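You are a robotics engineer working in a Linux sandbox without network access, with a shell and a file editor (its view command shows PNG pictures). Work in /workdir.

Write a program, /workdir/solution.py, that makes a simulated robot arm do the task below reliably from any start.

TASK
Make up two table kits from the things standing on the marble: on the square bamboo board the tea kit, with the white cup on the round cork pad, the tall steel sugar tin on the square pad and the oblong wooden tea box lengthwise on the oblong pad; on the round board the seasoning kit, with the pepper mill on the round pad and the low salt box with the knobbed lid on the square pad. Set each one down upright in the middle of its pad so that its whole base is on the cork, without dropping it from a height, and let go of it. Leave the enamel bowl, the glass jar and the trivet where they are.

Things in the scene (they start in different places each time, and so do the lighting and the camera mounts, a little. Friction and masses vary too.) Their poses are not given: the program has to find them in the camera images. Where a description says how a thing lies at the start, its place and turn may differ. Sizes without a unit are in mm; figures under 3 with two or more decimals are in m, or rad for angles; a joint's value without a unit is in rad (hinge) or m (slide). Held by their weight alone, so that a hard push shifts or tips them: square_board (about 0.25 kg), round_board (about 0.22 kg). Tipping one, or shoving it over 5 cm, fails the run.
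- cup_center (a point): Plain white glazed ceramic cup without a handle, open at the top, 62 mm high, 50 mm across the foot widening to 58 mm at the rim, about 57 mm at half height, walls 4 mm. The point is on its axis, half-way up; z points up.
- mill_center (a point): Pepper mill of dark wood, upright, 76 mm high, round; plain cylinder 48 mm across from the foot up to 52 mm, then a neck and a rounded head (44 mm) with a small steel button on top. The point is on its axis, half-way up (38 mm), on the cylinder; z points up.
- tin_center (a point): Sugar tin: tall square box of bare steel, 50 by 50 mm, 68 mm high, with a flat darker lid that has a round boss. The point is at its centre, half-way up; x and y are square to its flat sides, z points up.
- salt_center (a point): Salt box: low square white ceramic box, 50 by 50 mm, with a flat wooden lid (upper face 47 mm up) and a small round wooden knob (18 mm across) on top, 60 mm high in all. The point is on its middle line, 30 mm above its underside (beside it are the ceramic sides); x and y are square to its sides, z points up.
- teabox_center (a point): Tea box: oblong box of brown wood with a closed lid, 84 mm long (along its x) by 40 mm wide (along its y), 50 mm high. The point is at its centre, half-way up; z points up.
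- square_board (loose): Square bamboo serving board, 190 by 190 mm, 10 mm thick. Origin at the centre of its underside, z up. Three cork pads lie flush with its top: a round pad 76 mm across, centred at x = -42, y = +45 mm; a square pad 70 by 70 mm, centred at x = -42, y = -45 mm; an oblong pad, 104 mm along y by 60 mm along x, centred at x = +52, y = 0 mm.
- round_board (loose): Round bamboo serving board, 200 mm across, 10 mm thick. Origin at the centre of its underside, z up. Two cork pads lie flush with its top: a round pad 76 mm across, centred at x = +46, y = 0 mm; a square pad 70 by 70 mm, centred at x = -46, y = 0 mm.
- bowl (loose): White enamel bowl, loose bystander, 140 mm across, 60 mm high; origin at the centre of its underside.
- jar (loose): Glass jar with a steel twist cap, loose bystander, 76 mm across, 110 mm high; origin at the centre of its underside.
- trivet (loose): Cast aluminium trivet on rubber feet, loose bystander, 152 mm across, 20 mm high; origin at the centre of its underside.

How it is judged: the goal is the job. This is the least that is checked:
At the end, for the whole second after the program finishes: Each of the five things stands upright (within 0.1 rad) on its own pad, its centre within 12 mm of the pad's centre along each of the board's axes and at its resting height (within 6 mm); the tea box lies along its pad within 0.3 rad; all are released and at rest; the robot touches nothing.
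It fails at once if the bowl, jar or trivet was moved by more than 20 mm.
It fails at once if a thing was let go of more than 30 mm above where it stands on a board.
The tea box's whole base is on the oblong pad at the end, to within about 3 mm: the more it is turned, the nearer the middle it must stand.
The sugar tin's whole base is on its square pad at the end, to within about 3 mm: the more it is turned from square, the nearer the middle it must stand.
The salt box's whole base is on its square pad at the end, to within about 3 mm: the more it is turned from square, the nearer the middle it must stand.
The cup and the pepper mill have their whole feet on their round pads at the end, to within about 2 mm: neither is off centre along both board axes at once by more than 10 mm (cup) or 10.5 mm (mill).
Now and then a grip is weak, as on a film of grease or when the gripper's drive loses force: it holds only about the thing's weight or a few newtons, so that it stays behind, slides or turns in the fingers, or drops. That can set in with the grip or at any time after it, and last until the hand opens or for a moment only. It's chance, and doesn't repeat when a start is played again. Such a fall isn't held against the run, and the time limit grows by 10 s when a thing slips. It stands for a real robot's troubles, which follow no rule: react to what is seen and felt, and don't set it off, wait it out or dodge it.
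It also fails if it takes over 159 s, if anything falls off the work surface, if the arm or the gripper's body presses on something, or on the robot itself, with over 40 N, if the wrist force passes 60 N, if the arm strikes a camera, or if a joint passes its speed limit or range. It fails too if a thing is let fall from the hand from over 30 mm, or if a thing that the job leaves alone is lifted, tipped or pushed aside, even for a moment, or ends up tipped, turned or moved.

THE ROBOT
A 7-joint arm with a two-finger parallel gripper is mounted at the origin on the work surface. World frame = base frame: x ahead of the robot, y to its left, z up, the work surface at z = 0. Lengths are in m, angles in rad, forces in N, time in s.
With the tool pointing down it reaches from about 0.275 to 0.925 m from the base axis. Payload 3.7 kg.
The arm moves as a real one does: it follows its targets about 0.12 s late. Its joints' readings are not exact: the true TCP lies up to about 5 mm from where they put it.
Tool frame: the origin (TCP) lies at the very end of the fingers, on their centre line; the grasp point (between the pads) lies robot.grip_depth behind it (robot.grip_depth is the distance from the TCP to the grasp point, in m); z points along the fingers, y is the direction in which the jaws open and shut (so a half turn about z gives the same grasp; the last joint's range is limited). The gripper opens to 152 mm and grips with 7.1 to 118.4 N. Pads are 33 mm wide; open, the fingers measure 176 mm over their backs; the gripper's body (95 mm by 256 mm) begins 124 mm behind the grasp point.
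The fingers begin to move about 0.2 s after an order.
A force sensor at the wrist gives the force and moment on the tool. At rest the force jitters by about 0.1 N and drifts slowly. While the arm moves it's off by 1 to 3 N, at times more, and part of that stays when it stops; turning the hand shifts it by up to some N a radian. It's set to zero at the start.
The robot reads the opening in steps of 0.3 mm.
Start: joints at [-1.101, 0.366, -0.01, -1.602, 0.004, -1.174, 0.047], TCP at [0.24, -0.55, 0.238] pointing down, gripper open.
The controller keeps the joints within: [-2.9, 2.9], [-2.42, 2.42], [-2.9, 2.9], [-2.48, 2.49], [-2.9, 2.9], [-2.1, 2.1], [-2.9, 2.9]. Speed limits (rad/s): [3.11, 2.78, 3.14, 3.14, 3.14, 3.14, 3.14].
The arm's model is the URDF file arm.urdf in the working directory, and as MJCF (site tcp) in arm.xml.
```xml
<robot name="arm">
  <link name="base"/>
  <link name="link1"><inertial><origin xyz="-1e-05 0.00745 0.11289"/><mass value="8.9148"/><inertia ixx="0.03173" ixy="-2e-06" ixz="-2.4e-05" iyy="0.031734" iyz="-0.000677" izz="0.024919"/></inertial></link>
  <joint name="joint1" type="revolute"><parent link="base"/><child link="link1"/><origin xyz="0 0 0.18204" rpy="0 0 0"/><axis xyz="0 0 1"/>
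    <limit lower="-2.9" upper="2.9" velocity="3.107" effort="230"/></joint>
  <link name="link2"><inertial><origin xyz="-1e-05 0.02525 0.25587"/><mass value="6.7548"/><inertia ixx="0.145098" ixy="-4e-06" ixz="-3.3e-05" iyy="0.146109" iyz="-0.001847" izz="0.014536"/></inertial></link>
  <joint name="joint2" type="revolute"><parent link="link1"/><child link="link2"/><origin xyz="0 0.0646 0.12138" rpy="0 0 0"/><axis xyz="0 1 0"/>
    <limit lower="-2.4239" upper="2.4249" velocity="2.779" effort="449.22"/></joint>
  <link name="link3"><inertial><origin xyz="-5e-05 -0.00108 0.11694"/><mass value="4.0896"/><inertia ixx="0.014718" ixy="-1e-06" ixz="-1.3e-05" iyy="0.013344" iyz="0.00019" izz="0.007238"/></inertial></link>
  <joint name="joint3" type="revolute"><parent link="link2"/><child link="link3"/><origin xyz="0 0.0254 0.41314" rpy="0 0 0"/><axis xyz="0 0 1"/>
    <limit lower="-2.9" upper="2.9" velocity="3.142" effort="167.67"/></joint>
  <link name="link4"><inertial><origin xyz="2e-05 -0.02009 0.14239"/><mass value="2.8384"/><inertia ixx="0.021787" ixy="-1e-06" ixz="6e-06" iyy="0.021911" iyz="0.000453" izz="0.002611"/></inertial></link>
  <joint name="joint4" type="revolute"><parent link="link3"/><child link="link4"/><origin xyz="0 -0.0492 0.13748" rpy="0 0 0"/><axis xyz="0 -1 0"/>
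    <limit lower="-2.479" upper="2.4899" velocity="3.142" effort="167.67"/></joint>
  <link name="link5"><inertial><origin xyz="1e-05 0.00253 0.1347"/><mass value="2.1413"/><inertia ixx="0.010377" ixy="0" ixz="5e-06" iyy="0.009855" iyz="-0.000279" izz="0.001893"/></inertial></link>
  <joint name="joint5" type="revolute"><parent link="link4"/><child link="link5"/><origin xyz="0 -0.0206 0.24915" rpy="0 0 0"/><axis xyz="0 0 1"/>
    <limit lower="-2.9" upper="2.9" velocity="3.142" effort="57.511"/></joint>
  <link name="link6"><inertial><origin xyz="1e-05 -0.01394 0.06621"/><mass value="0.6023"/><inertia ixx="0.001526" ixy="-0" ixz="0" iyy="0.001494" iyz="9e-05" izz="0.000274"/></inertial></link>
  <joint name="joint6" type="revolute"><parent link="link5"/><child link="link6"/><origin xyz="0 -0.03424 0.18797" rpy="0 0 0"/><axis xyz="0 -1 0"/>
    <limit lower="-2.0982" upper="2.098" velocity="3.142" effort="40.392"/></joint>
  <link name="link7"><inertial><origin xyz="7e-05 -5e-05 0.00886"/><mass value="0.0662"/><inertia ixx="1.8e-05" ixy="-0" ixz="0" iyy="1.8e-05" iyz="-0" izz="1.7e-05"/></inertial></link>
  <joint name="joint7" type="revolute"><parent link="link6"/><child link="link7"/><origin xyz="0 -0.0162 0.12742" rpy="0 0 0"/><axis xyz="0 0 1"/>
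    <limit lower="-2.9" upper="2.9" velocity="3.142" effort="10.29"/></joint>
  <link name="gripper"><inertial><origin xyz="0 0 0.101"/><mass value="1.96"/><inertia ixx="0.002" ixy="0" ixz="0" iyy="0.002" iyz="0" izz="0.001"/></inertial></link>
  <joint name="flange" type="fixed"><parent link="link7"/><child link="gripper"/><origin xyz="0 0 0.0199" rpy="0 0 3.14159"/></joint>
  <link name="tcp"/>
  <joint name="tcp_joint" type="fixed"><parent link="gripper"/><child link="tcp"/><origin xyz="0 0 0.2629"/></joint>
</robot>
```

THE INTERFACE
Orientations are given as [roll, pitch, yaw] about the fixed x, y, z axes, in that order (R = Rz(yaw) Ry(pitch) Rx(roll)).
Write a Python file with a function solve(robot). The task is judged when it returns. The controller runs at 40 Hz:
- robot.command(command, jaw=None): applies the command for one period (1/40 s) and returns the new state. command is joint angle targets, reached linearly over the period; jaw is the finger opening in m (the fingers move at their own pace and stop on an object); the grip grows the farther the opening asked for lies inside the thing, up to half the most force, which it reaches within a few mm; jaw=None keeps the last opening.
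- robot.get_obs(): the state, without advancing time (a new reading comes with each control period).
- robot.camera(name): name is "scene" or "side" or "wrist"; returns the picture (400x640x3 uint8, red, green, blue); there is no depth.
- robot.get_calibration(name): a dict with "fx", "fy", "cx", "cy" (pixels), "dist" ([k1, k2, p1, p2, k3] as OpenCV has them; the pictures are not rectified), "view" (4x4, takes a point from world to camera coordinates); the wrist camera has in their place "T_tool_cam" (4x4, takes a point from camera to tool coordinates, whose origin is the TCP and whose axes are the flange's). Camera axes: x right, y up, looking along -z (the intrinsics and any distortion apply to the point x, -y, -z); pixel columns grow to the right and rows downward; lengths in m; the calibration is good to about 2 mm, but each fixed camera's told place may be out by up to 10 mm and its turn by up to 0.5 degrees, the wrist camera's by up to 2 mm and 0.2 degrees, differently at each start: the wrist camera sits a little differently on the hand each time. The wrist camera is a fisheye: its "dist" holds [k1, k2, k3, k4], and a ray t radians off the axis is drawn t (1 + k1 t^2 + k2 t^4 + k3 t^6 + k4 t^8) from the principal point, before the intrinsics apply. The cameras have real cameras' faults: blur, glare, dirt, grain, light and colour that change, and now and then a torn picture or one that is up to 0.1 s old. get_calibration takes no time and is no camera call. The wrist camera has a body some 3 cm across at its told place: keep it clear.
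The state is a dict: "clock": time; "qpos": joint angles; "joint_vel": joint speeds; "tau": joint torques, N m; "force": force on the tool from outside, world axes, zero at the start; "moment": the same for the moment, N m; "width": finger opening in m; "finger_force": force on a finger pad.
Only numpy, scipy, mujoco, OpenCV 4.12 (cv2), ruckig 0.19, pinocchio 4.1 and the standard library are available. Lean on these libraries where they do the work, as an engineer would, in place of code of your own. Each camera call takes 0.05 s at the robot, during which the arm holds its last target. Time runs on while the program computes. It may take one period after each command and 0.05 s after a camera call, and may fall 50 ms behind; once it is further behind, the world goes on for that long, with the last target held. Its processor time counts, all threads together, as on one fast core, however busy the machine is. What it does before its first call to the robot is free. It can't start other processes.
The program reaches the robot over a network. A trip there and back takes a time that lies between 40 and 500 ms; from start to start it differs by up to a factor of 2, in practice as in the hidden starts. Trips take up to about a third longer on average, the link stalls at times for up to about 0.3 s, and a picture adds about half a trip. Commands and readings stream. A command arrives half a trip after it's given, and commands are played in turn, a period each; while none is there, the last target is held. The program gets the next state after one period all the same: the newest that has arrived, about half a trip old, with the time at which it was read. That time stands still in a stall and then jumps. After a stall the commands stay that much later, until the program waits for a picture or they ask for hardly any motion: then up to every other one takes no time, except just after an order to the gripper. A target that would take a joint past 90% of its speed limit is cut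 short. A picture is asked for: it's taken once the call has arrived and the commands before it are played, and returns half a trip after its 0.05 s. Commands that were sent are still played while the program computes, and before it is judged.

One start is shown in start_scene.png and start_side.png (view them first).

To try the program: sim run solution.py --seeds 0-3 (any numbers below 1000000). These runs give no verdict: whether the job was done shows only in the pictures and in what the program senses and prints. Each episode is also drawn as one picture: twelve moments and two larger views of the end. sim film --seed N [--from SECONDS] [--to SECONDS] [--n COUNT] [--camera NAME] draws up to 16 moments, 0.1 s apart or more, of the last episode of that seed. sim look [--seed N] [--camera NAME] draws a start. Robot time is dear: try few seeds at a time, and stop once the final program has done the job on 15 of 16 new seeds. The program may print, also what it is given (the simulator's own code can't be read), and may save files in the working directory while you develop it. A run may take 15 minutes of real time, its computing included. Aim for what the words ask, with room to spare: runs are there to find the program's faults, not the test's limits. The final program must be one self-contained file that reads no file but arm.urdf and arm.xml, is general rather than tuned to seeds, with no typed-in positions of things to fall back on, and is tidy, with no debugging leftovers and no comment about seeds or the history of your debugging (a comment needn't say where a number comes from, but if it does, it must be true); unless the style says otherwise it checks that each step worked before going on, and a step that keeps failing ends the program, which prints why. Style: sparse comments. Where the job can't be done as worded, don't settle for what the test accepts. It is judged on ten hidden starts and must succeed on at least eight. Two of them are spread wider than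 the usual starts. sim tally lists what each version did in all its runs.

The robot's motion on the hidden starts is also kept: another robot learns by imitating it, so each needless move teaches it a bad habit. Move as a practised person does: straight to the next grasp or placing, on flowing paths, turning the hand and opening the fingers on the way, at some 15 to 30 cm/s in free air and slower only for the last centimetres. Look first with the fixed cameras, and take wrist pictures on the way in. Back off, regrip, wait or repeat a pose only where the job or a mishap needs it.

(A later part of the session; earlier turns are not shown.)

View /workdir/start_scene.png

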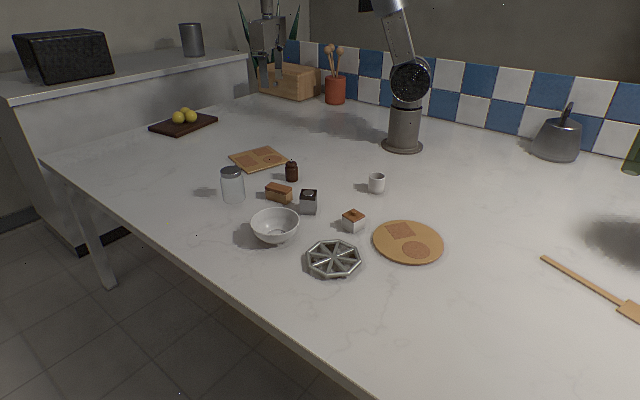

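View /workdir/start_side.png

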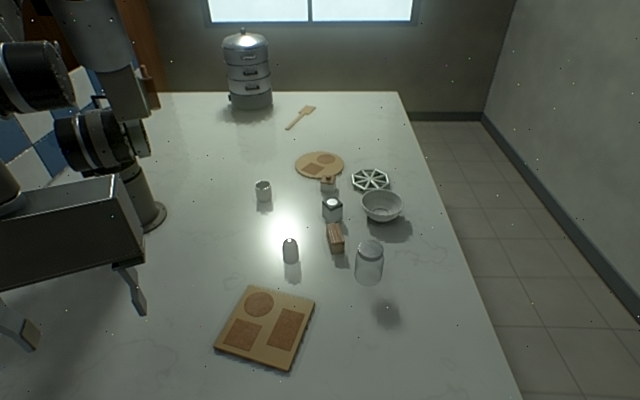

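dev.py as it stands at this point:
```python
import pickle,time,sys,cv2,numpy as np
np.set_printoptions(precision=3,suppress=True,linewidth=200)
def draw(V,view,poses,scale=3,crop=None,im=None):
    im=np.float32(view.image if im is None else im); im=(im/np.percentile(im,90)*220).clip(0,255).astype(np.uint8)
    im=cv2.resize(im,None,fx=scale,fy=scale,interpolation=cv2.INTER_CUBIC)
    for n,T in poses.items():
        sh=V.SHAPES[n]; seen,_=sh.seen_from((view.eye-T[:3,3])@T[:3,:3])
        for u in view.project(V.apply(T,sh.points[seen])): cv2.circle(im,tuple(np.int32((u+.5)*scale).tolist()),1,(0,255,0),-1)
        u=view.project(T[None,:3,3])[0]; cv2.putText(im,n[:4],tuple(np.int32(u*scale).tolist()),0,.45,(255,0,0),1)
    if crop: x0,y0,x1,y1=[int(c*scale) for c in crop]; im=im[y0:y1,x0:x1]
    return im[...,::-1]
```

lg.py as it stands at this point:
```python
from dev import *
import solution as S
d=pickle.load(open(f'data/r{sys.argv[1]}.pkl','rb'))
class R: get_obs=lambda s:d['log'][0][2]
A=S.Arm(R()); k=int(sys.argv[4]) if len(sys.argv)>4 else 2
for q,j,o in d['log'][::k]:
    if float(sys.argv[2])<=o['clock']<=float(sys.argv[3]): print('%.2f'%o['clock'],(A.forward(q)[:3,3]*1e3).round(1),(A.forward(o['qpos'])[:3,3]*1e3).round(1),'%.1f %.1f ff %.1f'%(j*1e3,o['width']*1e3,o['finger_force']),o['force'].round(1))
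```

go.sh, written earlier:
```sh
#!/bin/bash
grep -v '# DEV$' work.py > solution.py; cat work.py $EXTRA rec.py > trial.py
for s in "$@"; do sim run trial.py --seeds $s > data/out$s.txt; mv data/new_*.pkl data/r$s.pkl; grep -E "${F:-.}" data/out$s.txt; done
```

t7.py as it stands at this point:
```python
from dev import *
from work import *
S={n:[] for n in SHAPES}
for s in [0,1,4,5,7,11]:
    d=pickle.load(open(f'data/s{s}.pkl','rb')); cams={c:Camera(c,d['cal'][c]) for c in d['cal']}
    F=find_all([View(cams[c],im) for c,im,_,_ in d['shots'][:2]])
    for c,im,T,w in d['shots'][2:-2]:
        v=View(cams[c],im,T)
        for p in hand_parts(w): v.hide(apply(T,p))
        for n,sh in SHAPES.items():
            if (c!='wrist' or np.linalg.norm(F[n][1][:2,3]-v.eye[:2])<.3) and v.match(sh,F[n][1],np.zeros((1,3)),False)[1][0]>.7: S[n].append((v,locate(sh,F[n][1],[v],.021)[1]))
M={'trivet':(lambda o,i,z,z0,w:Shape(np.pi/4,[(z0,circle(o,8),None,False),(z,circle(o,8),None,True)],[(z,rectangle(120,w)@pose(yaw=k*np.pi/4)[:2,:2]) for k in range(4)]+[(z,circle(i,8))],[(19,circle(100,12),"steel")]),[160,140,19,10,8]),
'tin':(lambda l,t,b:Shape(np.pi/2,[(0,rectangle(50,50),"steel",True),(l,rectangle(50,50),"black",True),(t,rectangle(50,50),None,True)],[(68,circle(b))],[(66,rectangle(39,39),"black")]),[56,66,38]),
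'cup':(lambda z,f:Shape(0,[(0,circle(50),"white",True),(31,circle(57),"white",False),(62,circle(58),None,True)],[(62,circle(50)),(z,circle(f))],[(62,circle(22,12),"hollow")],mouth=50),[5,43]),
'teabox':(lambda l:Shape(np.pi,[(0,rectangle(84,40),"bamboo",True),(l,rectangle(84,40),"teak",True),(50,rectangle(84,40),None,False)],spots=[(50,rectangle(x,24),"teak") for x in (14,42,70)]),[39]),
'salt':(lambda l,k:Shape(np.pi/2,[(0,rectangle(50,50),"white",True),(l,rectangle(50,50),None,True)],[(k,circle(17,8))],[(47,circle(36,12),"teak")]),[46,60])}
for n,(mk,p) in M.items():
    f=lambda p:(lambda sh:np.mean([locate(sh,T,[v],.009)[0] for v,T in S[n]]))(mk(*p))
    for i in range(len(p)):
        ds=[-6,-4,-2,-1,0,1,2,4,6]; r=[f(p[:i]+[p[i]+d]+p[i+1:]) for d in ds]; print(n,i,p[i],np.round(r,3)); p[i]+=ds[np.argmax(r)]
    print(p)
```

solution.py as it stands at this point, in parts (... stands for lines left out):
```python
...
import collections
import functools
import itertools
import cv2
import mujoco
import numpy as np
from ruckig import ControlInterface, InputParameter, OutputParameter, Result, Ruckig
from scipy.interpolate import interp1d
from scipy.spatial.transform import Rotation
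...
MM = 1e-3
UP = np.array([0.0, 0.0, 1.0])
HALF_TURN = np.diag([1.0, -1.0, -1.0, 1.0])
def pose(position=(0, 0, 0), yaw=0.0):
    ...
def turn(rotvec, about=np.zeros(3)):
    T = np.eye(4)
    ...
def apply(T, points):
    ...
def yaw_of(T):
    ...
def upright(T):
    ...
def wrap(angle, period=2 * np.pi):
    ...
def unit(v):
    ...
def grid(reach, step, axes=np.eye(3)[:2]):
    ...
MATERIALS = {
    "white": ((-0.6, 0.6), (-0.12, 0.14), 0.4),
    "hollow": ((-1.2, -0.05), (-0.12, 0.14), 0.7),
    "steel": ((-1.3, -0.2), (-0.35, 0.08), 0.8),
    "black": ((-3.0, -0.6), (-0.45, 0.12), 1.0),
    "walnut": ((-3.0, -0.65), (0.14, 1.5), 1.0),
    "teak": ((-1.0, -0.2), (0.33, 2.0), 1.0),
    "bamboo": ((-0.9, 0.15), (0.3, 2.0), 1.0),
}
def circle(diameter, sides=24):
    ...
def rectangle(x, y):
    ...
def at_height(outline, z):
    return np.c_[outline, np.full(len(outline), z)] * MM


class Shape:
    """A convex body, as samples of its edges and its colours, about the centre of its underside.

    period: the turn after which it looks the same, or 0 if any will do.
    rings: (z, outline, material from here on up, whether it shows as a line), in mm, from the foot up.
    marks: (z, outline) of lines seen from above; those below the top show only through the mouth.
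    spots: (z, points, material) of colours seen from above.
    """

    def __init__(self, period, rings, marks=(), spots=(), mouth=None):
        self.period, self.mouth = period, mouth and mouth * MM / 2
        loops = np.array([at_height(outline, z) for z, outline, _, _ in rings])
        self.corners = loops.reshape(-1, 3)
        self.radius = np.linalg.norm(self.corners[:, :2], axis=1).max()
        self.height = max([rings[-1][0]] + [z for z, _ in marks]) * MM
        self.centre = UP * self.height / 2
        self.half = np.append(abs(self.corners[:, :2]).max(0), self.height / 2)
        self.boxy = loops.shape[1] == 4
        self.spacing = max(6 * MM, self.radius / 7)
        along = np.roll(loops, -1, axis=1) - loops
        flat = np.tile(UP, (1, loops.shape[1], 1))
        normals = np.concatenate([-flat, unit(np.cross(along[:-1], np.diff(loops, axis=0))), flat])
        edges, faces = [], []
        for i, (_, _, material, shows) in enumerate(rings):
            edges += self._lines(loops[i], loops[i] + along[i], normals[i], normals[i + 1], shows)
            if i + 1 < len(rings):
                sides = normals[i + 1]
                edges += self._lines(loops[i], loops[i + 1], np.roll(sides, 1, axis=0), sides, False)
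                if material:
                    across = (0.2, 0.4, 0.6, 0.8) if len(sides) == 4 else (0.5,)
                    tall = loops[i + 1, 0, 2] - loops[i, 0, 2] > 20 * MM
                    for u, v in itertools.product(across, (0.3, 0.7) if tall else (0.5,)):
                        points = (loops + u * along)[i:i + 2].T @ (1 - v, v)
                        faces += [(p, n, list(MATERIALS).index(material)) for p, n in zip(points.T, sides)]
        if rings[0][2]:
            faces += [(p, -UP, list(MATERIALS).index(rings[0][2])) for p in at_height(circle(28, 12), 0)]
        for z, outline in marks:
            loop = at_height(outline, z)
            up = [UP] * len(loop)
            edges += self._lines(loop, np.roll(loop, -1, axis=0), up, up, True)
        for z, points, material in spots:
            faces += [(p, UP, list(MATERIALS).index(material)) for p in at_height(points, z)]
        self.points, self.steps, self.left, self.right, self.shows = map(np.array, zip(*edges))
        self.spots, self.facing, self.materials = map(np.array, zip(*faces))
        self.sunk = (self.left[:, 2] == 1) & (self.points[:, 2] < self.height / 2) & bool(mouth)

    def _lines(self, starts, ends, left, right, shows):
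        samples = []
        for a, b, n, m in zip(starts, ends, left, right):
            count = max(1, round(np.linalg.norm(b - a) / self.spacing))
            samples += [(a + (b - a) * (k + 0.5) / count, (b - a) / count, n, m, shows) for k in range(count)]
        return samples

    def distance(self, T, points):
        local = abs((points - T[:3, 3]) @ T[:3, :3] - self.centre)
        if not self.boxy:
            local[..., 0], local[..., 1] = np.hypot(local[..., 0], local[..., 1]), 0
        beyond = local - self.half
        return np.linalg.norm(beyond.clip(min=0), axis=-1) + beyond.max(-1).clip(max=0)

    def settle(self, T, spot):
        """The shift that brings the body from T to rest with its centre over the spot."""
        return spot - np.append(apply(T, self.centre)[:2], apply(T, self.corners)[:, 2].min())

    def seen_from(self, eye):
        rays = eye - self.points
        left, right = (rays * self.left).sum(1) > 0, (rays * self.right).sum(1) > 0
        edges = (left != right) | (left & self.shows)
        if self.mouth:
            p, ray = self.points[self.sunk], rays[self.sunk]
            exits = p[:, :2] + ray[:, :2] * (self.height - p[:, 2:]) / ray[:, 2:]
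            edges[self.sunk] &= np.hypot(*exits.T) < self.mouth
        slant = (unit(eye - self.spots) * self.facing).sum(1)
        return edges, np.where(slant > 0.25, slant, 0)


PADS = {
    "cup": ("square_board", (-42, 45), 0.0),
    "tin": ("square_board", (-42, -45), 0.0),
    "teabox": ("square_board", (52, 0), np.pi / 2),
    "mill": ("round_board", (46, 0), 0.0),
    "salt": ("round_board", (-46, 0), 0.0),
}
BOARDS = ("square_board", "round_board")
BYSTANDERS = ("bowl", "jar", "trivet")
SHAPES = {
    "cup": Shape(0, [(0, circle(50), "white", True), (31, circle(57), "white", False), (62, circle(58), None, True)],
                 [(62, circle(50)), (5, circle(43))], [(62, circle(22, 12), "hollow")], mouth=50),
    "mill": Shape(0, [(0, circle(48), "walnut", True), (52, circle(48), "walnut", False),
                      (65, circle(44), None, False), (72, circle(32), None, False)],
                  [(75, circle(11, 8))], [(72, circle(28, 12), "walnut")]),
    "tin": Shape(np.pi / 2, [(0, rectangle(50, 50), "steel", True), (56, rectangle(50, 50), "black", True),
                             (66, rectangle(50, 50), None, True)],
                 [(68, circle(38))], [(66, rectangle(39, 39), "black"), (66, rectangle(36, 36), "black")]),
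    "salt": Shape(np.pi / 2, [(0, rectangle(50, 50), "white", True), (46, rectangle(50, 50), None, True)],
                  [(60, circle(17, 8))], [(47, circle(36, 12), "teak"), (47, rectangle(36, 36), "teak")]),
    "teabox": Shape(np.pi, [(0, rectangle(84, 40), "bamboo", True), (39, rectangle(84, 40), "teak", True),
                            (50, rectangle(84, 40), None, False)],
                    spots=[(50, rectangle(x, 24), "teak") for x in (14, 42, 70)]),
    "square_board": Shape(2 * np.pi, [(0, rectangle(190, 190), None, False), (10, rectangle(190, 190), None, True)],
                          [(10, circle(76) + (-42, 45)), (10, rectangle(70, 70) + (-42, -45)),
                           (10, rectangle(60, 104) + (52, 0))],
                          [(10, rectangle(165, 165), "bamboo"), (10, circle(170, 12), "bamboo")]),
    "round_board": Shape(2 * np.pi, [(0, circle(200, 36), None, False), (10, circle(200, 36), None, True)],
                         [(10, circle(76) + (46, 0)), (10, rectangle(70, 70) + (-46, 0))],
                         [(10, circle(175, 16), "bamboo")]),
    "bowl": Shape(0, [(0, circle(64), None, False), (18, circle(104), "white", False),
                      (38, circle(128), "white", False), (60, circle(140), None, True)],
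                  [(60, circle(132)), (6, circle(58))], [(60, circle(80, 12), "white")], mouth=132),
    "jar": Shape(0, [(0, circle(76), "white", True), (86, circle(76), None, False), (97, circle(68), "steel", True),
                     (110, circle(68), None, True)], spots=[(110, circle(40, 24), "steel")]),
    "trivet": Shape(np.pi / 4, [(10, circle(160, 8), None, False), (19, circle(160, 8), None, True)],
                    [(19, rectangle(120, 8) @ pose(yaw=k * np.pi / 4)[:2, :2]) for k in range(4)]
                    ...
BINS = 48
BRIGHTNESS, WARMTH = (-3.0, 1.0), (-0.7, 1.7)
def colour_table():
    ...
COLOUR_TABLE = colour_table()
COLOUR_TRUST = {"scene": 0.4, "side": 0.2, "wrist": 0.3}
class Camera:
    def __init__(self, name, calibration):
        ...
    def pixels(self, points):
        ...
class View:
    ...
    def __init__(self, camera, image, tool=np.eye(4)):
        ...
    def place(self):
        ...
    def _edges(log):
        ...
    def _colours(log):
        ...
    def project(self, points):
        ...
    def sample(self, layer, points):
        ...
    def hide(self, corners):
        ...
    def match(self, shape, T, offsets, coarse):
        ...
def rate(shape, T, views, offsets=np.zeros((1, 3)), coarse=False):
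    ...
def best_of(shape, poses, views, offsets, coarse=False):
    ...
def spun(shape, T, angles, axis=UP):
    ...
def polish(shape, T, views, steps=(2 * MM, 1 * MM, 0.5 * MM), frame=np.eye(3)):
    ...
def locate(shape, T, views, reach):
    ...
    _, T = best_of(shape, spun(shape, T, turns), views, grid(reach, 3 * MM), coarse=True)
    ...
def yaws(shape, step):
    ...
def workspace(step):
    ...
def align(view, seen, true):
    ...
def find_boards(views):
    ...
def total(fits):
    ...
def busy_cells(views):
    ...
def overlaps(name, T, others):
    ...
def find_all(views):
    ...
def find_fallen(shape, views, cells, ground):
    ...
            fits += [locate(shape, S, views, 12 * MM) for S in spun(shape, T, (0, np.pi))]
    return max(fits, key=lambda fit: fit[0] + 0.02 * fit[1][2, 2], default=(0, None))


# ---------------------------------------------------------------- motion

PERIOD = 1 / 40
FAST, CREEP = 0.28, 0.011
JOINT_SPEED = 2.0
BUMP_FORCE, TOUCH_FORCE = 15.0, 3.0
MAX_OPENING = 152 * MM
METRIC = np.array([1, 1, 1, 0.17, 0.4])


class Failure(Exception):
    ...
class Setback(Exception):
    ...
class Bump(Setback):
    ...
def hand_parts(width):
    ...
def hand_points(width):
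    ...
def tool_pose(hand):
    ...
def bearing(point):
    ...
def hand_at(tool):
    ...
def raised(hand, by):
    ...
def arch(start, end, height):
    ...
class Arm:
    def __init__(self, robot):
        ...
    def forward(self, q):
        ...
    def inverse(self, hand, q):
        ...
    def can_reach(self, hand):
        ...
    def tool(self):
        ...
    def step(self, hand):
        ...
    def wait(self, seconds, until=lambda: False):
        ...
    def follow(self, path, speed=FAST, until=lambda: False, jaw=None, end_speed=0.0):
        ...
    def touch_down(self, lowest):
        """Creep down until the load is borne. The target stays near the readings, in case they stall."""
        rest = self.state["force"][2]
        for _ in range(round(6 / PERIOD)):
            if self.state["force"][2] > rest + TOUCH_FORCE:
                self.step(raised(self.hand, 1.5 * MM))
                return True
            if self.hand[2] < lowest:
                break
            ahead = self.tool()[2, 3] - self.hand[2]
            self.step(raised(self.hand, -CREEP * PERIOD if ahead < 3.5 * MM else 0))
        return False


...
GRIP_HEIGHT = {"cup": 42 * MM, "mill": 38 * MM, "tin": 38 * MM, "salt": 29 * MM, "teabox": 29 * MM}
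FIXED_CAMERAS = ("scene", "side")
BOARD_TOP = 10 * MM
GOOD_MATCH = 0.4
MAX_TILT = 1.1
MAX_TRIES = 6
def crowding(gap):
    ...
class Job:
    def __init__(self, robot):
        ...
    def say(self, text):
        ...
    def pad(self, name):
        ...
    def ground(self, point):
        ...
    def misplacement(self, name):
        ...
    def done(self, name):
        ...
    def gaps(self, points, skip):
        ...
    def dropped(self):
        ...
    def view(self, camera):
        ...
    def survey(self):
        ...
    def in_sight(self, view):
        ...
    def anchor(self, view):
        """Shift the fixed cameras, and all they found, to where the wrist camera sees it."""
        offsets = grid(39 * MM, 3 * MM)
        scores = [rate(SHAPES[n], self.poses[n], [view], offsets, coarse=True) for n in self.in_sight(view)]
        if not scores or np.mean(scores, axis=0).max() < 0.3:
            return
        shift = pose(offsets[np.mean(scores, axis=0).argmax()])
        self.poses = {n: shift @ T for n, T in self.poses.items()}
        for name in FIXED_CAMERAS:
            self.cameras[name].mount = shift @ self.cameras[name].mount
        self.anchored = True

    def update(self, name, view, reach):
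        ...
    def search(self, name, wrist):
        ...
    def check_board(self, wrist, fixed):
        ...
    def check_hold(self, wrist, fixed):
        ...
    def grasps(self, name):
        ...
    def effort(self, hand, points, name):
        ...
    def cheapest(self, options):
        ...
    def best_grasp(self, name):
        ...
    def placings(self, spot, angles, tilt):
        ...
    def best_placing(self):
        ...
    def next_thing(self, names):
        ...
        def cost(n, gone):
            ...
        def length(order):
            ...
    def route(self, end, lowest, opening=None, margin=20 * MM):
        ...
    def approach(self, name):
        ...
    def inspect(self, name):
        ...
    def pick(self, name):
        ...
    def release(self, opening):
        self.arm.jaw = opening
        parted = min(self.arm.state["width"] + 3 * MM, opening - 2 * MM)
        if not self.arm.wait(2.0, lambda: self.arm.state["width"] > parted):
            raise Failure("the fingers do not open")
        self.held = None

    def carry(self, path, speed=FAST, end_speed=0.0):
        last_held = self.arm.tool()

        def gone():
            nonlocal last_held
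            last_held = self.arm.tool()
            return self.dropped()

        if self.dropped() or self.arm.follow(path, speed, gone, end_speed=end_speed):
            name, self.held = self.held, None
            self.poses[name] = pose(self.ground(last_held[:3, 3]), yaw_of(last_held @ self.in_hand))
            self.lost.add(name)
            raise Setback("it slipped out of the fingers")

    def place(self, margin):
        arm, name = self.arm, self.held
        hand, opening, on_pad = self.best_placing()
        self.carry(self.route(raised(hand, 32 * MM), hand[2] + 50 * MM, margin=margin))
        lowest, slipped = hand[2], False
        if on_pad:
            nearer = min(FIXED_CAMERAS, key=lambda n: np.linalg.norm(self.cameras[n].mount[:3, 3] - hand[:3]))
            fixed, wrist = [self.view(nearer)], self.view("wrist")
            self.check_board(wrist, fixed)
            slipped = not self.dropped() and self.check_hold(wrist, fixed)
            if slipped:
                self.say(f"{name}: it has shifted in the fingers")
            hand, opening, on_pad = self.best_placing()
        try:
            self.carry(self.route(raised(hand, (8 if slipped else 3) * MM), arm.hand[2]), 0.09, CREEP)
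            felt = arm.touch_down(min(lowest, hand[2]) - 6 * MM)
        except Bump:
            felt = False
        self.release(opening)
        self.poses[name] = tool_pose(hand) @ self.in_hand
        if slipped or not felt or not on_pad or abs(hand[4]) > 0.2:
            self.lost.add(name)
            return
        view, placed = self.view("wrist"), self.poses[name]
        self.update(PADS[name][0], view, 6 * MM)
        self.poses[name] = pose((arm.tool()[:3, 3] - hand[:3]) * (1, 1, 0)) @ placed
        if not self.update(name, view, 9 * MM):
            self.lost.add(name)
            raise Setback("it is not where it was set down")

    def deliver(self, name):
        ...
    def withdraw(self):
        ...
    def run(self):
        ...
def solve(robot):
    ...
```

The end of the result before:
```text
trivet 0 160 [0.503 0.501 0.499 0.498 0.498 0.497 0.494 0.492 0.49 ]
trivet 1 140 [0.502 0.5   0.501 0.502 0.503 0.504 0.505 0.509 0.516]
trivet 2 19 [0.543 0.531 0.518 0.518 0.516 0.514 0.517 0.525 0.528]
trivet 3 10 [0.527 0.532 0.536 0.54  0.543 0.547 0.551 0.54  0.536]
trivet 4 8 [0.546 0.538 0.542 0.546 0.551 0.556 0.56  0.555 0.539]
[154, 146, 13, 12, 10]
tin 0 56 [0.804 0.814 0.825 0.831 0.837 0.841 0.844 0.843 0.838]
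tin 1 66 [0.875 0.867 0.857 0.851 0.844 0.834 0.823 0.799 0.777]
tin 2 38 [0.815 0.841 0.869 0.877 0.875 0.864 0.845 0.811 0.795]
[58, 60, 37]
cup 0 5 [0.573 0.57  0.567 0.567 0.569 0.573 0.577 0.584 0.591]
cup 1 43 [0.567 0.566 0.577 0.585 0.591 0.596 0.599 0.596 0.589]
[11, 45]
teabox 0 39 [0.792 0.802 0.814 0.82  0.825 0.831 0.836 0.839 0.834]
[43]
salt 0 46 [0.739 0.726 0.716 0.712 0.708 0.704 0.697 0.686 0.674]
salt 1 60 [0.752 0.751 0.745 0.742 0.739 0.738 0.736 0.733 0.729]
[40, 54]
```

```bash
cd /workdir; python3 - <<'E'
s=open('t7.py').read()
a=s.index("M={"); b=s.index("for n,(mk,p)")
s=s[:a]+'''M={'tin':(lambda l,t,b,h,w:Shape(np.pi/2,[(0,rectangle(50,50),"steel",True),(l,rectangle(50,50),None,True),(t,rectangle(w,w),None,False)],[(h,circle(b))],[(62,rectangle(39,39),"black")]),[54.5,63,37,68,50]),
'salt':(lambda l,w,k:Shape(np.pi/2,[(0,rectangle(50,50),"white",True),(l,rectangle(50,50),None,True),(47,rectangle(w,w),None,False)],[(k,circle(17,8))],[(47,circle(36,12),"teak")]),[40.5,48,58])}
'''+s[b:]
open('t7b.py','w').write(s)
E
OPENBLAS_NUM_THREADS=1 python3 t7b.py
```

```text
tin 0 54.5 [0.832 0.844 0.859 0.868 0.876 0.882 0.887 0.887 0.876]
tin 1 63 [0.871 0.864 0.878 0.884 0.887 0.887 0.884 0.866 0.84 ]
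tin 2 37 [0.789 0.817 0.855 0.875 0.887 0.887 0.872 0.82  0.789]
tin 3 68 [0.844 0.869 0.885 0.888 0.887 0.882 0.874 0.852 0.831]
tin 4 50 [0.879 0.892 0.903 0.902 0.888 0.867 0.841 0.796 0.76 ]
[58.5, 64, 37, 67, 48]
salt 0 40.5 [0.665 0.686 0.707 0.714 0.719 0.723 0.726 0.72  0.701]
salt 1 48 [0.735 0.737 0.736 0.732 0.726 0.714 0.696 0.683 0.657]
salt 2 58 [0.731 0.735 0.738 0.738 0.737 0.736 0.733 0.728 0.725]
[42.5, 44, 57]
```

```bash
cd /workdir; cat > ed.py <<'E'
class Ed:
    def __init__(s,f='work.py'): s.f=f; s.s=open(f).read()
    def rep(s,a,b):
        assert s.s.count(a)==1,(s.s.count(a),a); s.s=s.s.replace(a,b)
    def between(s,a,b,new):
        i=s.s.index(a); j=s.s.index(b,i); s.s=s.s[:i]+new+s.s[j:]
    def save(s): open(s.f,'w').write(s.s)
E
python3 - <<'E'
from ed import Ed
e=Ed()
e.rep("(5, circle(43))","(8, circle(44))")
e.between('    "tin": Shape(','    "square_board": Shape(','''    "tin": Shape(np.pi / 2, [(0, rectangle(50, 50), "steel", True), (58, rectangle(50, 50), "black", True),
                             (64, rectangle(48, 48), None, False)],
                 [(67, circle(37))], [(64, rectangle(39, 39), "black"), (64, rectangle(36, 36), "black")]),
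    "salt": Shape(np.pi / 2, [(0, rectangle(50, 50), "white", True), (42, rectangle(50, 50), "teak", True),
                              (47, rectangle(46, 46), None, False)],
                  [(58, circle(17, 8))], [(47, circle(36, 12), "teak"), (47, rectangle(36, 36), "teak")]),
    "teabox": Shape(np.pi, [(0, rectangle(84, 40), "bamboo", True), (41, rectangle(84, 40), "teak", True),
                            (50, rectangle(83, 39), None, False)],
                    spots=[(50, rectangle(x, 24), "teak") for x in (14, 42, 70)]),
''')
e.between('    "trivet": Shape(','}\n\n\n# ---','''    "trivet": Shape(np.pi / 4, [(12, circle(156, 8), None, False), (16, circle(156, 8), None, True)],
                    [(16, rectangle(120, 10) @ pose(yaw=k * np.pi / 4)[:2, :2]) for k in range(4)]
                    + [(16, circle(138, 8))], [(16, circle(100, 12), "steel")]),
''')
e.rep('''        scores = [rate(SHAPES[n], self.poses[n], [view], offsets, coarse=True) for n in self.in_sight(view)]
''','''        scores = [rate(SHAPES[n], self.poses[n], [view], offsets, coarse=True)
                  for n in self.in_sight(view) if n not in BYSTANDERS]
''')
e.save()
E
./go.sh 1 | grep -v route
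```

```text
seed 1: ran (42.88 s, 1.6 s of it while the program computed)
  peaks (forces smoothed over 0.04 s; joint_speed as a share of its limit): {'wrist_N': 58.85, 'joint_speed': 0.38}
  printed:
      4.3 s     trivet 0.54 0.54 [3.3 2.9]
      4.3 s     cup 0.62 0.61 [-0.1  0.3]
      4.3 s     pick cup [ 0.598 -0.21   0.031 -1.159 -0.   ] open 0.082 gap 0.022
      7.7 s     square_board 0.80 0.80 [-0.7  2.1]
      7.7 s     hold cup 0.60 0.60 [ 0.3 -0.7  3.8] 0.00 w 0.0560 ff 59
      9.0 s     contact True 0.0 [ 0.336 -0.244  0.04  -1.159 -0.   ]
      9.4 s     square_board 0.77 0.77 [1.4 0.7]
      9.4 s     cup 0.76 0.75 [-0.7  0. ]
      9.4 s  cup: on its pad, off by -2.3, -0.1 mm and 0.00 rad
     11.8 s     teabox 0.84 0.98 [1.  5.5]
     11.8 s     mill 0.79 0.79 [-2.1  2.9]
     11.8 s     tin 0.66 1.01 [0. 6.]
     11.8 s     pick tin [ 0.57   0.011  0.026 -1.571 -0.   ] open 0.074 gap 0.027
     15.7 s     square_board 0.73 0.73 [-1.1 -2.5]
     15.7 s     hold tin 0.86 0.86 [ 0.3 -0.6  1.4] 0.00 w 0.0497 ff 59
     16.9 s     contact True -0.0 [ 0.375 -0.325  0.036 -1.109 -0.   ]
     17.4 s     square_board 0.67 0.66 [2.1 1.7]
     17.4 s     tin 1.05 1.05 [0. 0.]
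     17.4 s  tin: on its pad, off by -1.9, -1.8 mm and 0.02 rad
     20.1 s     trivet 0.53 0.55 [-0.1  2.5]
     20.1 s     salt 0.72 0.76 [-3.3  3.3]
     20.1 s     teabox 0.88 0.98 [-4. -3.]
     20.1 s     pick teabox [ 0.628 -0.111  0.018  0.865 -0.   ] open 0.064 gap 0.074
     23.9 s     square_board 0.62 0.62 [-3.3 -1.1]
     23.9 s     hold teabox 0.54 0.43 [  1.6  -3.4 -14.2] 0.70 w 0.0399 ff 59
     25.0 s     contact True 0.0 [ 0.44  -0.243  0.027 -1.113 -0.   ]
     25.5 s     square_board 0.65 0.64 [1.4 1.8]
     25.5 s     teabox 0.58 0.62 [ 0.3 -0.3]
     25.5 s  teabox: on its pad, off by -1.8, 1.8 mm and -0.01 rad
     27.4 s     square_board 0.71 0.70 [1.7 1.4]
     27.4 s     mill 0.78 0.78 [-2.1  0. ]
     27.4 s     pick mill [ 0.487 -0.046  0.026 -1.113 -0.   ] open 0.072 gap 0.057
     31.5 s     round_board 0.64 0.74 [-5.5  7. ]
     31.5 s     hold mill 0.56 0.55 [ 1.6 -3.3  3.7] 0.09 w 0.0469 ff 59
     32.8 s     contact True -0.3 [ 0.607  0.398  0.036 -1.113 -0.   ]
     33.2 s     round_board 0.67 0.69 [1.8 0.8]
     33.2 s     mill 0.70 0.71 [ 0.  -1.1]
     33.2 s  mill: on its pad, off by -1.6, -3.5 mm and 0.00 rad
     35.4 s     bowl 0.63 0.63 [-1.7  0.7]
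     35.4 s     salt 0.82 0.84 [-0.3  3.3]
     35.4 s     pick salt [ 0.594  0.135  0.018 -0.6   -0.   ] open 0.074 gap 0.053
     39.0 s     round_board 0.83 0.84 [0.  2.1]
     39.0 s     hold salt 0.59 0.60 [ 0.7 -0.2  0.7] 0.03 w 0.0497 ff 59
     40.1 s     contact True -0.1 [ 0.523  0.426  0.027 -0.269 -0.   ]
     40.6 s     round_board 0.85 0.85 [-0.7 -0.7]
     40.6 s     salt 0.85 0.85 [0.  0.7]
     40.6 s  salt: on its pad, off by 0.1, 2.3 mm and -0.01 rad
     41.5 s  both kits are made up
seed 1 drawn, picture: /workdir/pics/film_13_1.png
1 run
```

```bash
cd /workdir; cat > pk.py <<'E'
from dev import *
for s in sys.argv[1:]:
    d=pickle.load(open(f'data/r{s}.pkl','rb'))
    t=np.array([o['clock'] for _,_,o in d['log']]); F=np.array([o['force'] for _,_,o in d['log']]); n=np.linalg.norm(F,axis=1)
    from scipy.signal import find_peaks
    print(s,[(round(float(t[i]),1),F[i].round().tolist()) for i in find_peaks(n,height=7,distance=30)[0]])
E
python3 pk.py 0 1; python3 lg.py 1 8.5 9.5 1
```

```text
0 [(8.2, [-2.0, 3.0, 23.0]), (16.1, [-4.0, -2.0, 20.0]), (24.2, [-5.0, -4.0, 18.0]), (31.9, [-4.0, 1.0, 20.0]), (32.9, [3.0, -6.0, 3.0]), (39.2, [-5.0, -2.0, 27.0])]
1 [(6.4, [7.0, 0.0, 3.0]), (9.1, [-2.0, 5.0, 59.0]), (17.0, [-1.0, 8.0, 47.0]), (25.1, [-3.0, 4.0, 48.0]), (32.8, [-3.0, -0.0, 24.0]), (40.1, [-4.0, 0.0, 31.0])]
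8.52 [ 335.7 -243.7   42.5] [ 334.8 -243.2   43.6] 48.0 56.0 ff 59.2 [-0.3  0.3 -2.6]
8.54 [ 335.7 -243.7   42.2] [ 334.8 -243.2   42.9] 48.0 56.0 ff 59.2 [-0.2  0.4 -2.7]
8.57 [ 335.7 -243.7   41.9] [ 334.8 -243.3   42.6] 48.0 56.0 ff 59.2 [-0.1  0.2 -2.5]
8.59 [ 335.7 -243.7   41.7] [ 335.  -243.4   42.4] 48.0 56.0 ff 59.2 [-0.1  0.3 -2.3]
8.62 [ 335.7 -243.7   41.4] [ 335.1 -243.5   42.3] 48.0 56.0 ff 59.2 [-0.   0.4 -2.1]
8.64 [ 335.7 -243.7   41.1] [ 335.3 -243.6   42.3] 48.0 56.0 ff 59.2 [-0.1  0.1 -1.5]
8.67 [ 335.7 -243.7   40.8] [ 335.5 -243.7   42.2] 48.0 56.0 ff 59.2 [-0.1  0.2 -1.8]
8.69 [ 335.7 -243.7   40.6] [ 335.7 -243.8   42.2] 48.0 56.0 ff 59.2 [-0.  -0.  -1.8]
8.72 [ 335.7 -243.7   40.3] [ 335.8 -243.9   42.2] 48.0 56.0 ff 59.2 [-0.   0.1 -1.8]
8.74 [ 335.7 -243.7   40. ] [ 336.  -244.    42.1] 48.0 56.0 ff 59.2 [ 0.1 -0.  -1.8]
8.77 [ 335.7 -243.7   39.7] [ 336.1 -244.1   42. ] 48.0 56.0 ff 59.2 [ 0.2  0.1 -1.2]
8.79 [ 335.7 -243.7   39.5] [ 336.1 -244.1   41.8] 48.0 56.0 ff 59.2 [ 0.2  0.2 -1.6]
8.82 [ 335.7 -243.7   39.2] [ 336.1 -244.1   41.6] 48.0 56.0 ff 59.2 [ 0.1 -0.1 -1.5]
8.84 [ 335.7 -243.7   38.9] [ 336.1 -244.1   41.3] 48.0 56.0 ff 59.2 [ 0.1 -0.1 -1.5]
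8.87 [ 335.7 -243.7   38.6] [ 336.1 -244.1   41. ] 48.0 56.0 ff 59.2 [-0.2 -0.  -1.5]
8.89 [ 335.7 -243.7   38.4] [ 336.  -244.    40.7] 48.0 56.0 ff 59.2 [-0.1 -0.1 -1.8]
8.92 [ 335.7 -243.7   38.1] [ 336.  -244.    40.3] 48.0 56.0 ff 59.2 [-0.4  0.2 -1.7]
8.94 [ 335.7 -243.7   37.8] [ 336.  -244.1   40.1] 48.0 56.0 ff 59.0 [-1.1  2.7 29.6]
8.97 [ 335.7 -243.7   39.3] [ 336.  -244.1   40. ] 48.0 56.0 ff 58.9 [-1.5  4.5 50.3]
8.99 [ 335.7 -243.7   39.3] [ 336.  -244.1   40. ] 84.0 56.0 ff 58.8 [-1.7  5.1 56.3]
9.02 [ 335.7 -243.7   39.3] [ 336.  -244.1   40. ] 84.0 56.0 ff 58.8 [-1.6  5.2 57.5]
9.04 [ 335.7 -243.7   39.3] [ 336.  -244.1   40. ] 84.0 56.0 ff 58.8 [-1.7  5.3 58.8]
9.07 [ 335.7 -243.7   39.3] [ 336.  -244.1   40. ] 84.0 56.0 ff 58.8 [-1.7  5.3 58.6]
9.09 [ 335.7 -243.7   39.3] [ 336.  -244.1   40. ] 84.0 56.0 ff 58.8 [-1.6  5.3 58.8]
9.12 [ 335.7 -243.7   39.3] [ 336.  -244.1   40. ] 84.0 56.0 ff 58.8 [-1.6  5.2 58.7]
9.14 [ 335.7 -243.7   39.3] [ 336.  -244.1   40. ] 84.0 56.0 ff 58.8 [-1.6  5.3 58.8]
9.17 [ 335.7 -243.7   39.3] [ 336.  -244.1   40. ] 84.0 56.0 ff 58.8 [-1.7  5.2 58.7]
9.19 [ 335.7 -243.7   39.3] [ 336.  -244.1   40. ] 84.0 56.0 ff 58.8 [-1.6  5.3 58.7]
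9.22 [ 335.7 -243.7   39.3] [ 336.  -244.1   40. ] 84.0 56.0 ff 58.8 [-1.6  5.3 58.7]
9.24 [ 335.7 -243.7   39.3] [ 336.  -244.1   39.9] 84.0 57.0 ff 0.9 [ 4.9 -2.7  3.2]
9.27 [ 335.7 -243.7   39.3] [ 335.8 -244.    39.7] 84.0 59.7 ff 0.0 [-2.2  0.8 -0.5]
9.43 [ 335.7 -243.7   39.3] [ 335.9 -244.    39.4] 84.0 82.6 ff 0.0 [-0.  -0.1  0.1]
9.46 [ 335.7 -243.7   39.4] [ 335.9 -244.    39.4] 84.0 83.1 ff 0.0 [ 0.1  0.5 -0.1]
9.48 [ 335.7 -243.7   39.6] [ 335.8 -244.    39.4] 84.0 83.6 ff 0.0 [-0.2  0.1  0. ]
```

```bash
cd /workdir; python3 - <<'E'
from ed import Ed
e=Ed()
e.rep("FAST, CREEP = 0.28, 0.011","FAST, CREEP = 0.28, 0.006")
e.rep("ahead < 3.5 * MM","ahead < 3 * MM")
e.rep("range(round(6 / PERIOD))","range(round(8 / PERIOD))")
e.rep("def carry(self, path, speed=FAST, end_speed=0.0):","def carry(self, path, **manner):")
e.between("        last_held = self.arm.tool()\n\n","            self.lost.add(name)\n            raise Setback(\"it slipped",'''        trail = [self.arm.tool()]

        def gone():
            trail.append(self.arm.tool())
            return self.dropped()

        if self.dropped() or self.arm.follow(path, until=gone, **manner):
            name, self.held = self.held, None
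            self.poses[name] = pose(self.ground(trail[-1][:3, 3]), yaw_of(trail[-1] @ self.in_hand))
''')
e.rep('''            self.carry(self.route(raised(hand, (8 if slipped else 3) * MM), arm.hand[2]), 0.09, CREEP)
            felt = arm.touch_down(min(lowest, hand[2]) - 6 * MM)
''','''            # The arm is stiff: with the grip eased, the fingers slide rather than press the thing down.
            self.carry(self.route(raised(hand, (7 if slipped else 1.5) * MM), arm.hand[2]),
                       speed=0.09, end_speed=CREEP, jaw=arm.state["width"] - 0.6 * MM)
            felt = arm.touch_down(min(lowest, hand[2]) - 5 * MM)
''')
e.save()
E
export F='seed|peaks|:|hold|contact|pick|search|Error|line'; ./go.sh 1; python3 pk.py 1;  python3 lg.py 1 7.9 9.5 2
```

```text
seed 1: ran (53.36 s, 3.23 s of it while the program computed)
  peaks (forces smoothed over 0.04 s; joint_speed as a share of its limit): {'wrist_N': 41.2, 'joint_speed': 0.56}
  printed:
      4.3 s     pick cup [ 0.598 -0.21   0.031 -1.159 -0.   ] open 0.082 gap 0.022
      7.7 s     hold cup 0.61 0.61 [ 0.3 -0.7  3.8] 0.00 w 0.0560 ff 59
      9.0 s     contact True 0.1 [ 0.336 -0.244  0.04  -1.159 -0.   ]
      9.4 s  cup: on its pad, off by -1.7, -1.1 mm and 0.00 rad
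     11.8 s     pick tin [ 0.57   0.011  0.026 -1.571 -0.   ] open 0.074 gap 0.027
     13.9 s  tin: it slipped out of the fingers
     15.5 s     search tin 0.74 [0.565 0.01  0.   ] [0. 0. 1.] [ 1.   -0.02  0.  ]
     15.5 s     search salt 0.50 [0.565 0.012 0.047] [ 0.  0. -1.] [1. 0. 0.]
     15.5 s     pick tin [ 0.565  0.01   0.026 -1.575 -0.   ] open 0.074 gap 0.012
     20.8 s     hold tin 0.85 0.85 [0. 0. 0.] 0.00 w 0.0497 ff 59
     22.0 s     contact True 0.0 [ 0.377 -0.325  0.036 -1.111 -0.   ]
     22.5 s  tin: on its pad, off by -1.0, -1.4 mm and 0.02 rad
     25.2 s     pick teabox [ 0.628 -0.111  0.018  0.869 -0.   ] open 0.064 gap 0.059
     28.9 s     hold teabox 0.53 0.56 [-2.9  6.1 -6.7] 1.15 w 0.0399 ff 59
     30.2 s     contact True -0.1 [ 0.441 -0.245  0.026 -1.115 -0.   ]
     31.9 s  teabox: on its pad, off by -1.0, 2.2 mm and -0.00 rad
     33.6 s     pick mill [ 0.488 -0.046  0.026 -1.115 -0.   ] open 0.072 gap 0.015
     37.7 s     hold mill 0.56 0.55 [ 1.  -2.   5.9] 0.04 w 0.0469 ff 59
     39.2 s     contact True -0.3 [ 0.611  0.403  0.036 -1.115 -0.   ]
     39.6 s  mill: on its pad, off by -0.1, -0.6 mm and 0.00 rad
     42.9 s     search salt 0.47 [0.594 0.128 0.   ] [0. 0. 1.] [0.63 0.78 0.  ]
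     45.8 s     pick salt [ 0.594  0.136  0.018 -0.598 -0.   ] open 0.074 gap 0.053
     49.3 s     hold salt 0.61 0.61 [ 0.8 -0.2  2.3] 0.03 w 0.0499 ff 59
     50.6 s     contact True -0.1 [ 0.521  0.426  0.027 -0.27  -0.   ]
     51.0 s  salt: on its pad, off by -1.0, 1.9 mm and -0.03 rad
seed 1 drawn, picture: /workdir/pics/film_14_1.png
1 [(9.1, [-1.0, 4.0, 41.0]), (22.1, [-1.0, 7.0, 36.0]), (31.4, [-2.0, 1.0, 7.0]), (39.2, [-2.0, -1.0, 21.0]), (50.7, [-3.0, 0.0, 25.0])]
7.93 [ 336.2 -244.3   71.3] [ 338.2 -244.9   72.3] 48.0 56.0 ff 59.2 [ 0.3 -0.  -1.6]
7.98 [ 336.  -244.2   68.3] [ 338.1 -244.9   72.2] 48.0 56.0 ff 59.2 [ 0.4 -0.2 -1.3]
8.03 [ 335.9 -244.2   64.4] [ 337.7 -244.7   72. ] 48.0 56.0 ff 59.2 [ 0.3  0.  -1.3]
8.08 [ 335.9 -244.2   60. ] [ 337.2 -244.4   71.3] 48.0 56.0 ff 59.2 [-0.2  0.3 -0.4]
8.13 [ 335.9 -244.2   55.5] [ 337.  -244.3   69.6] 55.4 56.0 ff 59.2 [ 0.2  0.3 -0.3]
8.18 [ 335.9 -244.2   51.1] [ 337.  -244.3   66.6] 55.4 56.0 ff 59.2 [ 0.1  0.1 -0.8]
8.23 [ 335.9 -244.2   47.2] [ 336.8 -244.3   62.5] 55.4 56.0 ff 59.2 [-0.1  0.5 -1.6]
8.28 [ 335.9 -244.2   44.2] [ 336.5 -244.1   57.8] 55.4 56.0 ff 59.2 [-0.5  0.3 -1.1]
8.33 [ 335.9 -244.2   42.6] [ 336.1 -244.    53. ] 55.4 56.0 ff 59.2 [-0.2 -0.1 -1.9]
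8.38 [ 335.9 -244.2   41.8] [ 335.7 -243.8   48.5] 55.4 56.0 ff 59.2 [-0.1  0.  -1.9]
8.43 [ 335.9 -244.2   41.5] [ 335.3 -243.6   44.9] 55.4 56.2 ff 38.3 [ 0.1  0.3 -2.8]
8.48 [ 335.9 -244.2   41.4] [ 335.1 -243.4   42.4] 55.4 56.2 ff 36.4 [ 0.1  0.4 -3. ]
8.53 [ 335.9 -244.2   41.1] [ 335.1 -243.4   41.1] 55.4 56.2 ff 36.2 [-0.2  0.2 -2.5]
8.58 [ 335.9 -244.2   40.8] [ 335.3 -243.6   40.8] 55.4 56.2 ff 36.2 [-0.1  0.3 -2.2]
8.63 [ 335.9 -244.2   40.5] [ 335.6 -243.8   40.8] 55.4 56.2 ff 36.2 [-0.1  0.3 -1.7]
8.68 [ 335.9 -244.2   40.2] [ 335.9 -244.    40.8] 55.4 56.2 ff 36.2 [ 0.   0.1 -1.8]
8.73 [ 335.9 -244.2   39.9] [ 336.  -244.1   40.7] 55.4 56.2 ff 36.2 [ 0.3  0.3 -1.8]
8.78 [ 335.9 -244.2   39.6] [ 336.  -244.4   40.7] 55.4 56.2 ff 36.2 [ 0.1  0.3 -1.8]
8.83 [ 335.9 -244.2   39.3] [ 336.  -244.6   40.6] 55.4 56.2 ff 36.2 [-0.   0.1 -1.6]
8.88 [ 335.9 -244.2   39. ] [ 336.  -244.8   40.5] 55.4 56.2 ff 36.2 [-0.1  0.1 -1.6]
8.93 [ 335.9 -244.2   38.7] [ 336.1 -244.9   40.4] 55.4 56.2 ff 36.2 [-0.1  0.1 -1.5]
8.98 [ 335.9 -244.2   40. ] [ 336.2 -244.9   40.2] 55.4 56.2 ff 36.0 [-0.5  2.1 20.3]
9.03 [ 335.9 -244.2   40. ] [ 336.2 -244.9   40. ] 84.0 56.2 ff 35.9 [-0.6  3.3 39.7]
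9.08 [ 335.9 -244.2   40. ] [ 336.2 -244.9   40. ] 84.0 56.2 ff 35.9 [-0.7  3.5 41.1]
9.13 [ 335.9 -244.2   40. ] [ 336.2 -244.9   40. ] 84.0 56.2 ff 35.9 [-0.7  3.5 41.1]
9.18 [ 335.9 -244.2   40. ] [ 336.1 -244.9   40. ] 84.0 56.2 ff 35.9 [-0.6  3.5 41.2]
9.23 [ 335.9 -244.2   40. ] [ 336.2 -244.9   40. ] 84.0 56.2 ff 35.9 [-0.6  3.6 41.2]
9.28 [ 335.9 -244.2   40. ] [ 335.8 -244.7   39.8] 84.0 60.0 ff 0.0 [-3.9  2.  -1. ]
9.47 [ 335.9 -244.2   40.1] [ 336.  -244.8   39.9] 84.0 83.1 ff 0.0 [ 0.9 -0.1  0.3]
```

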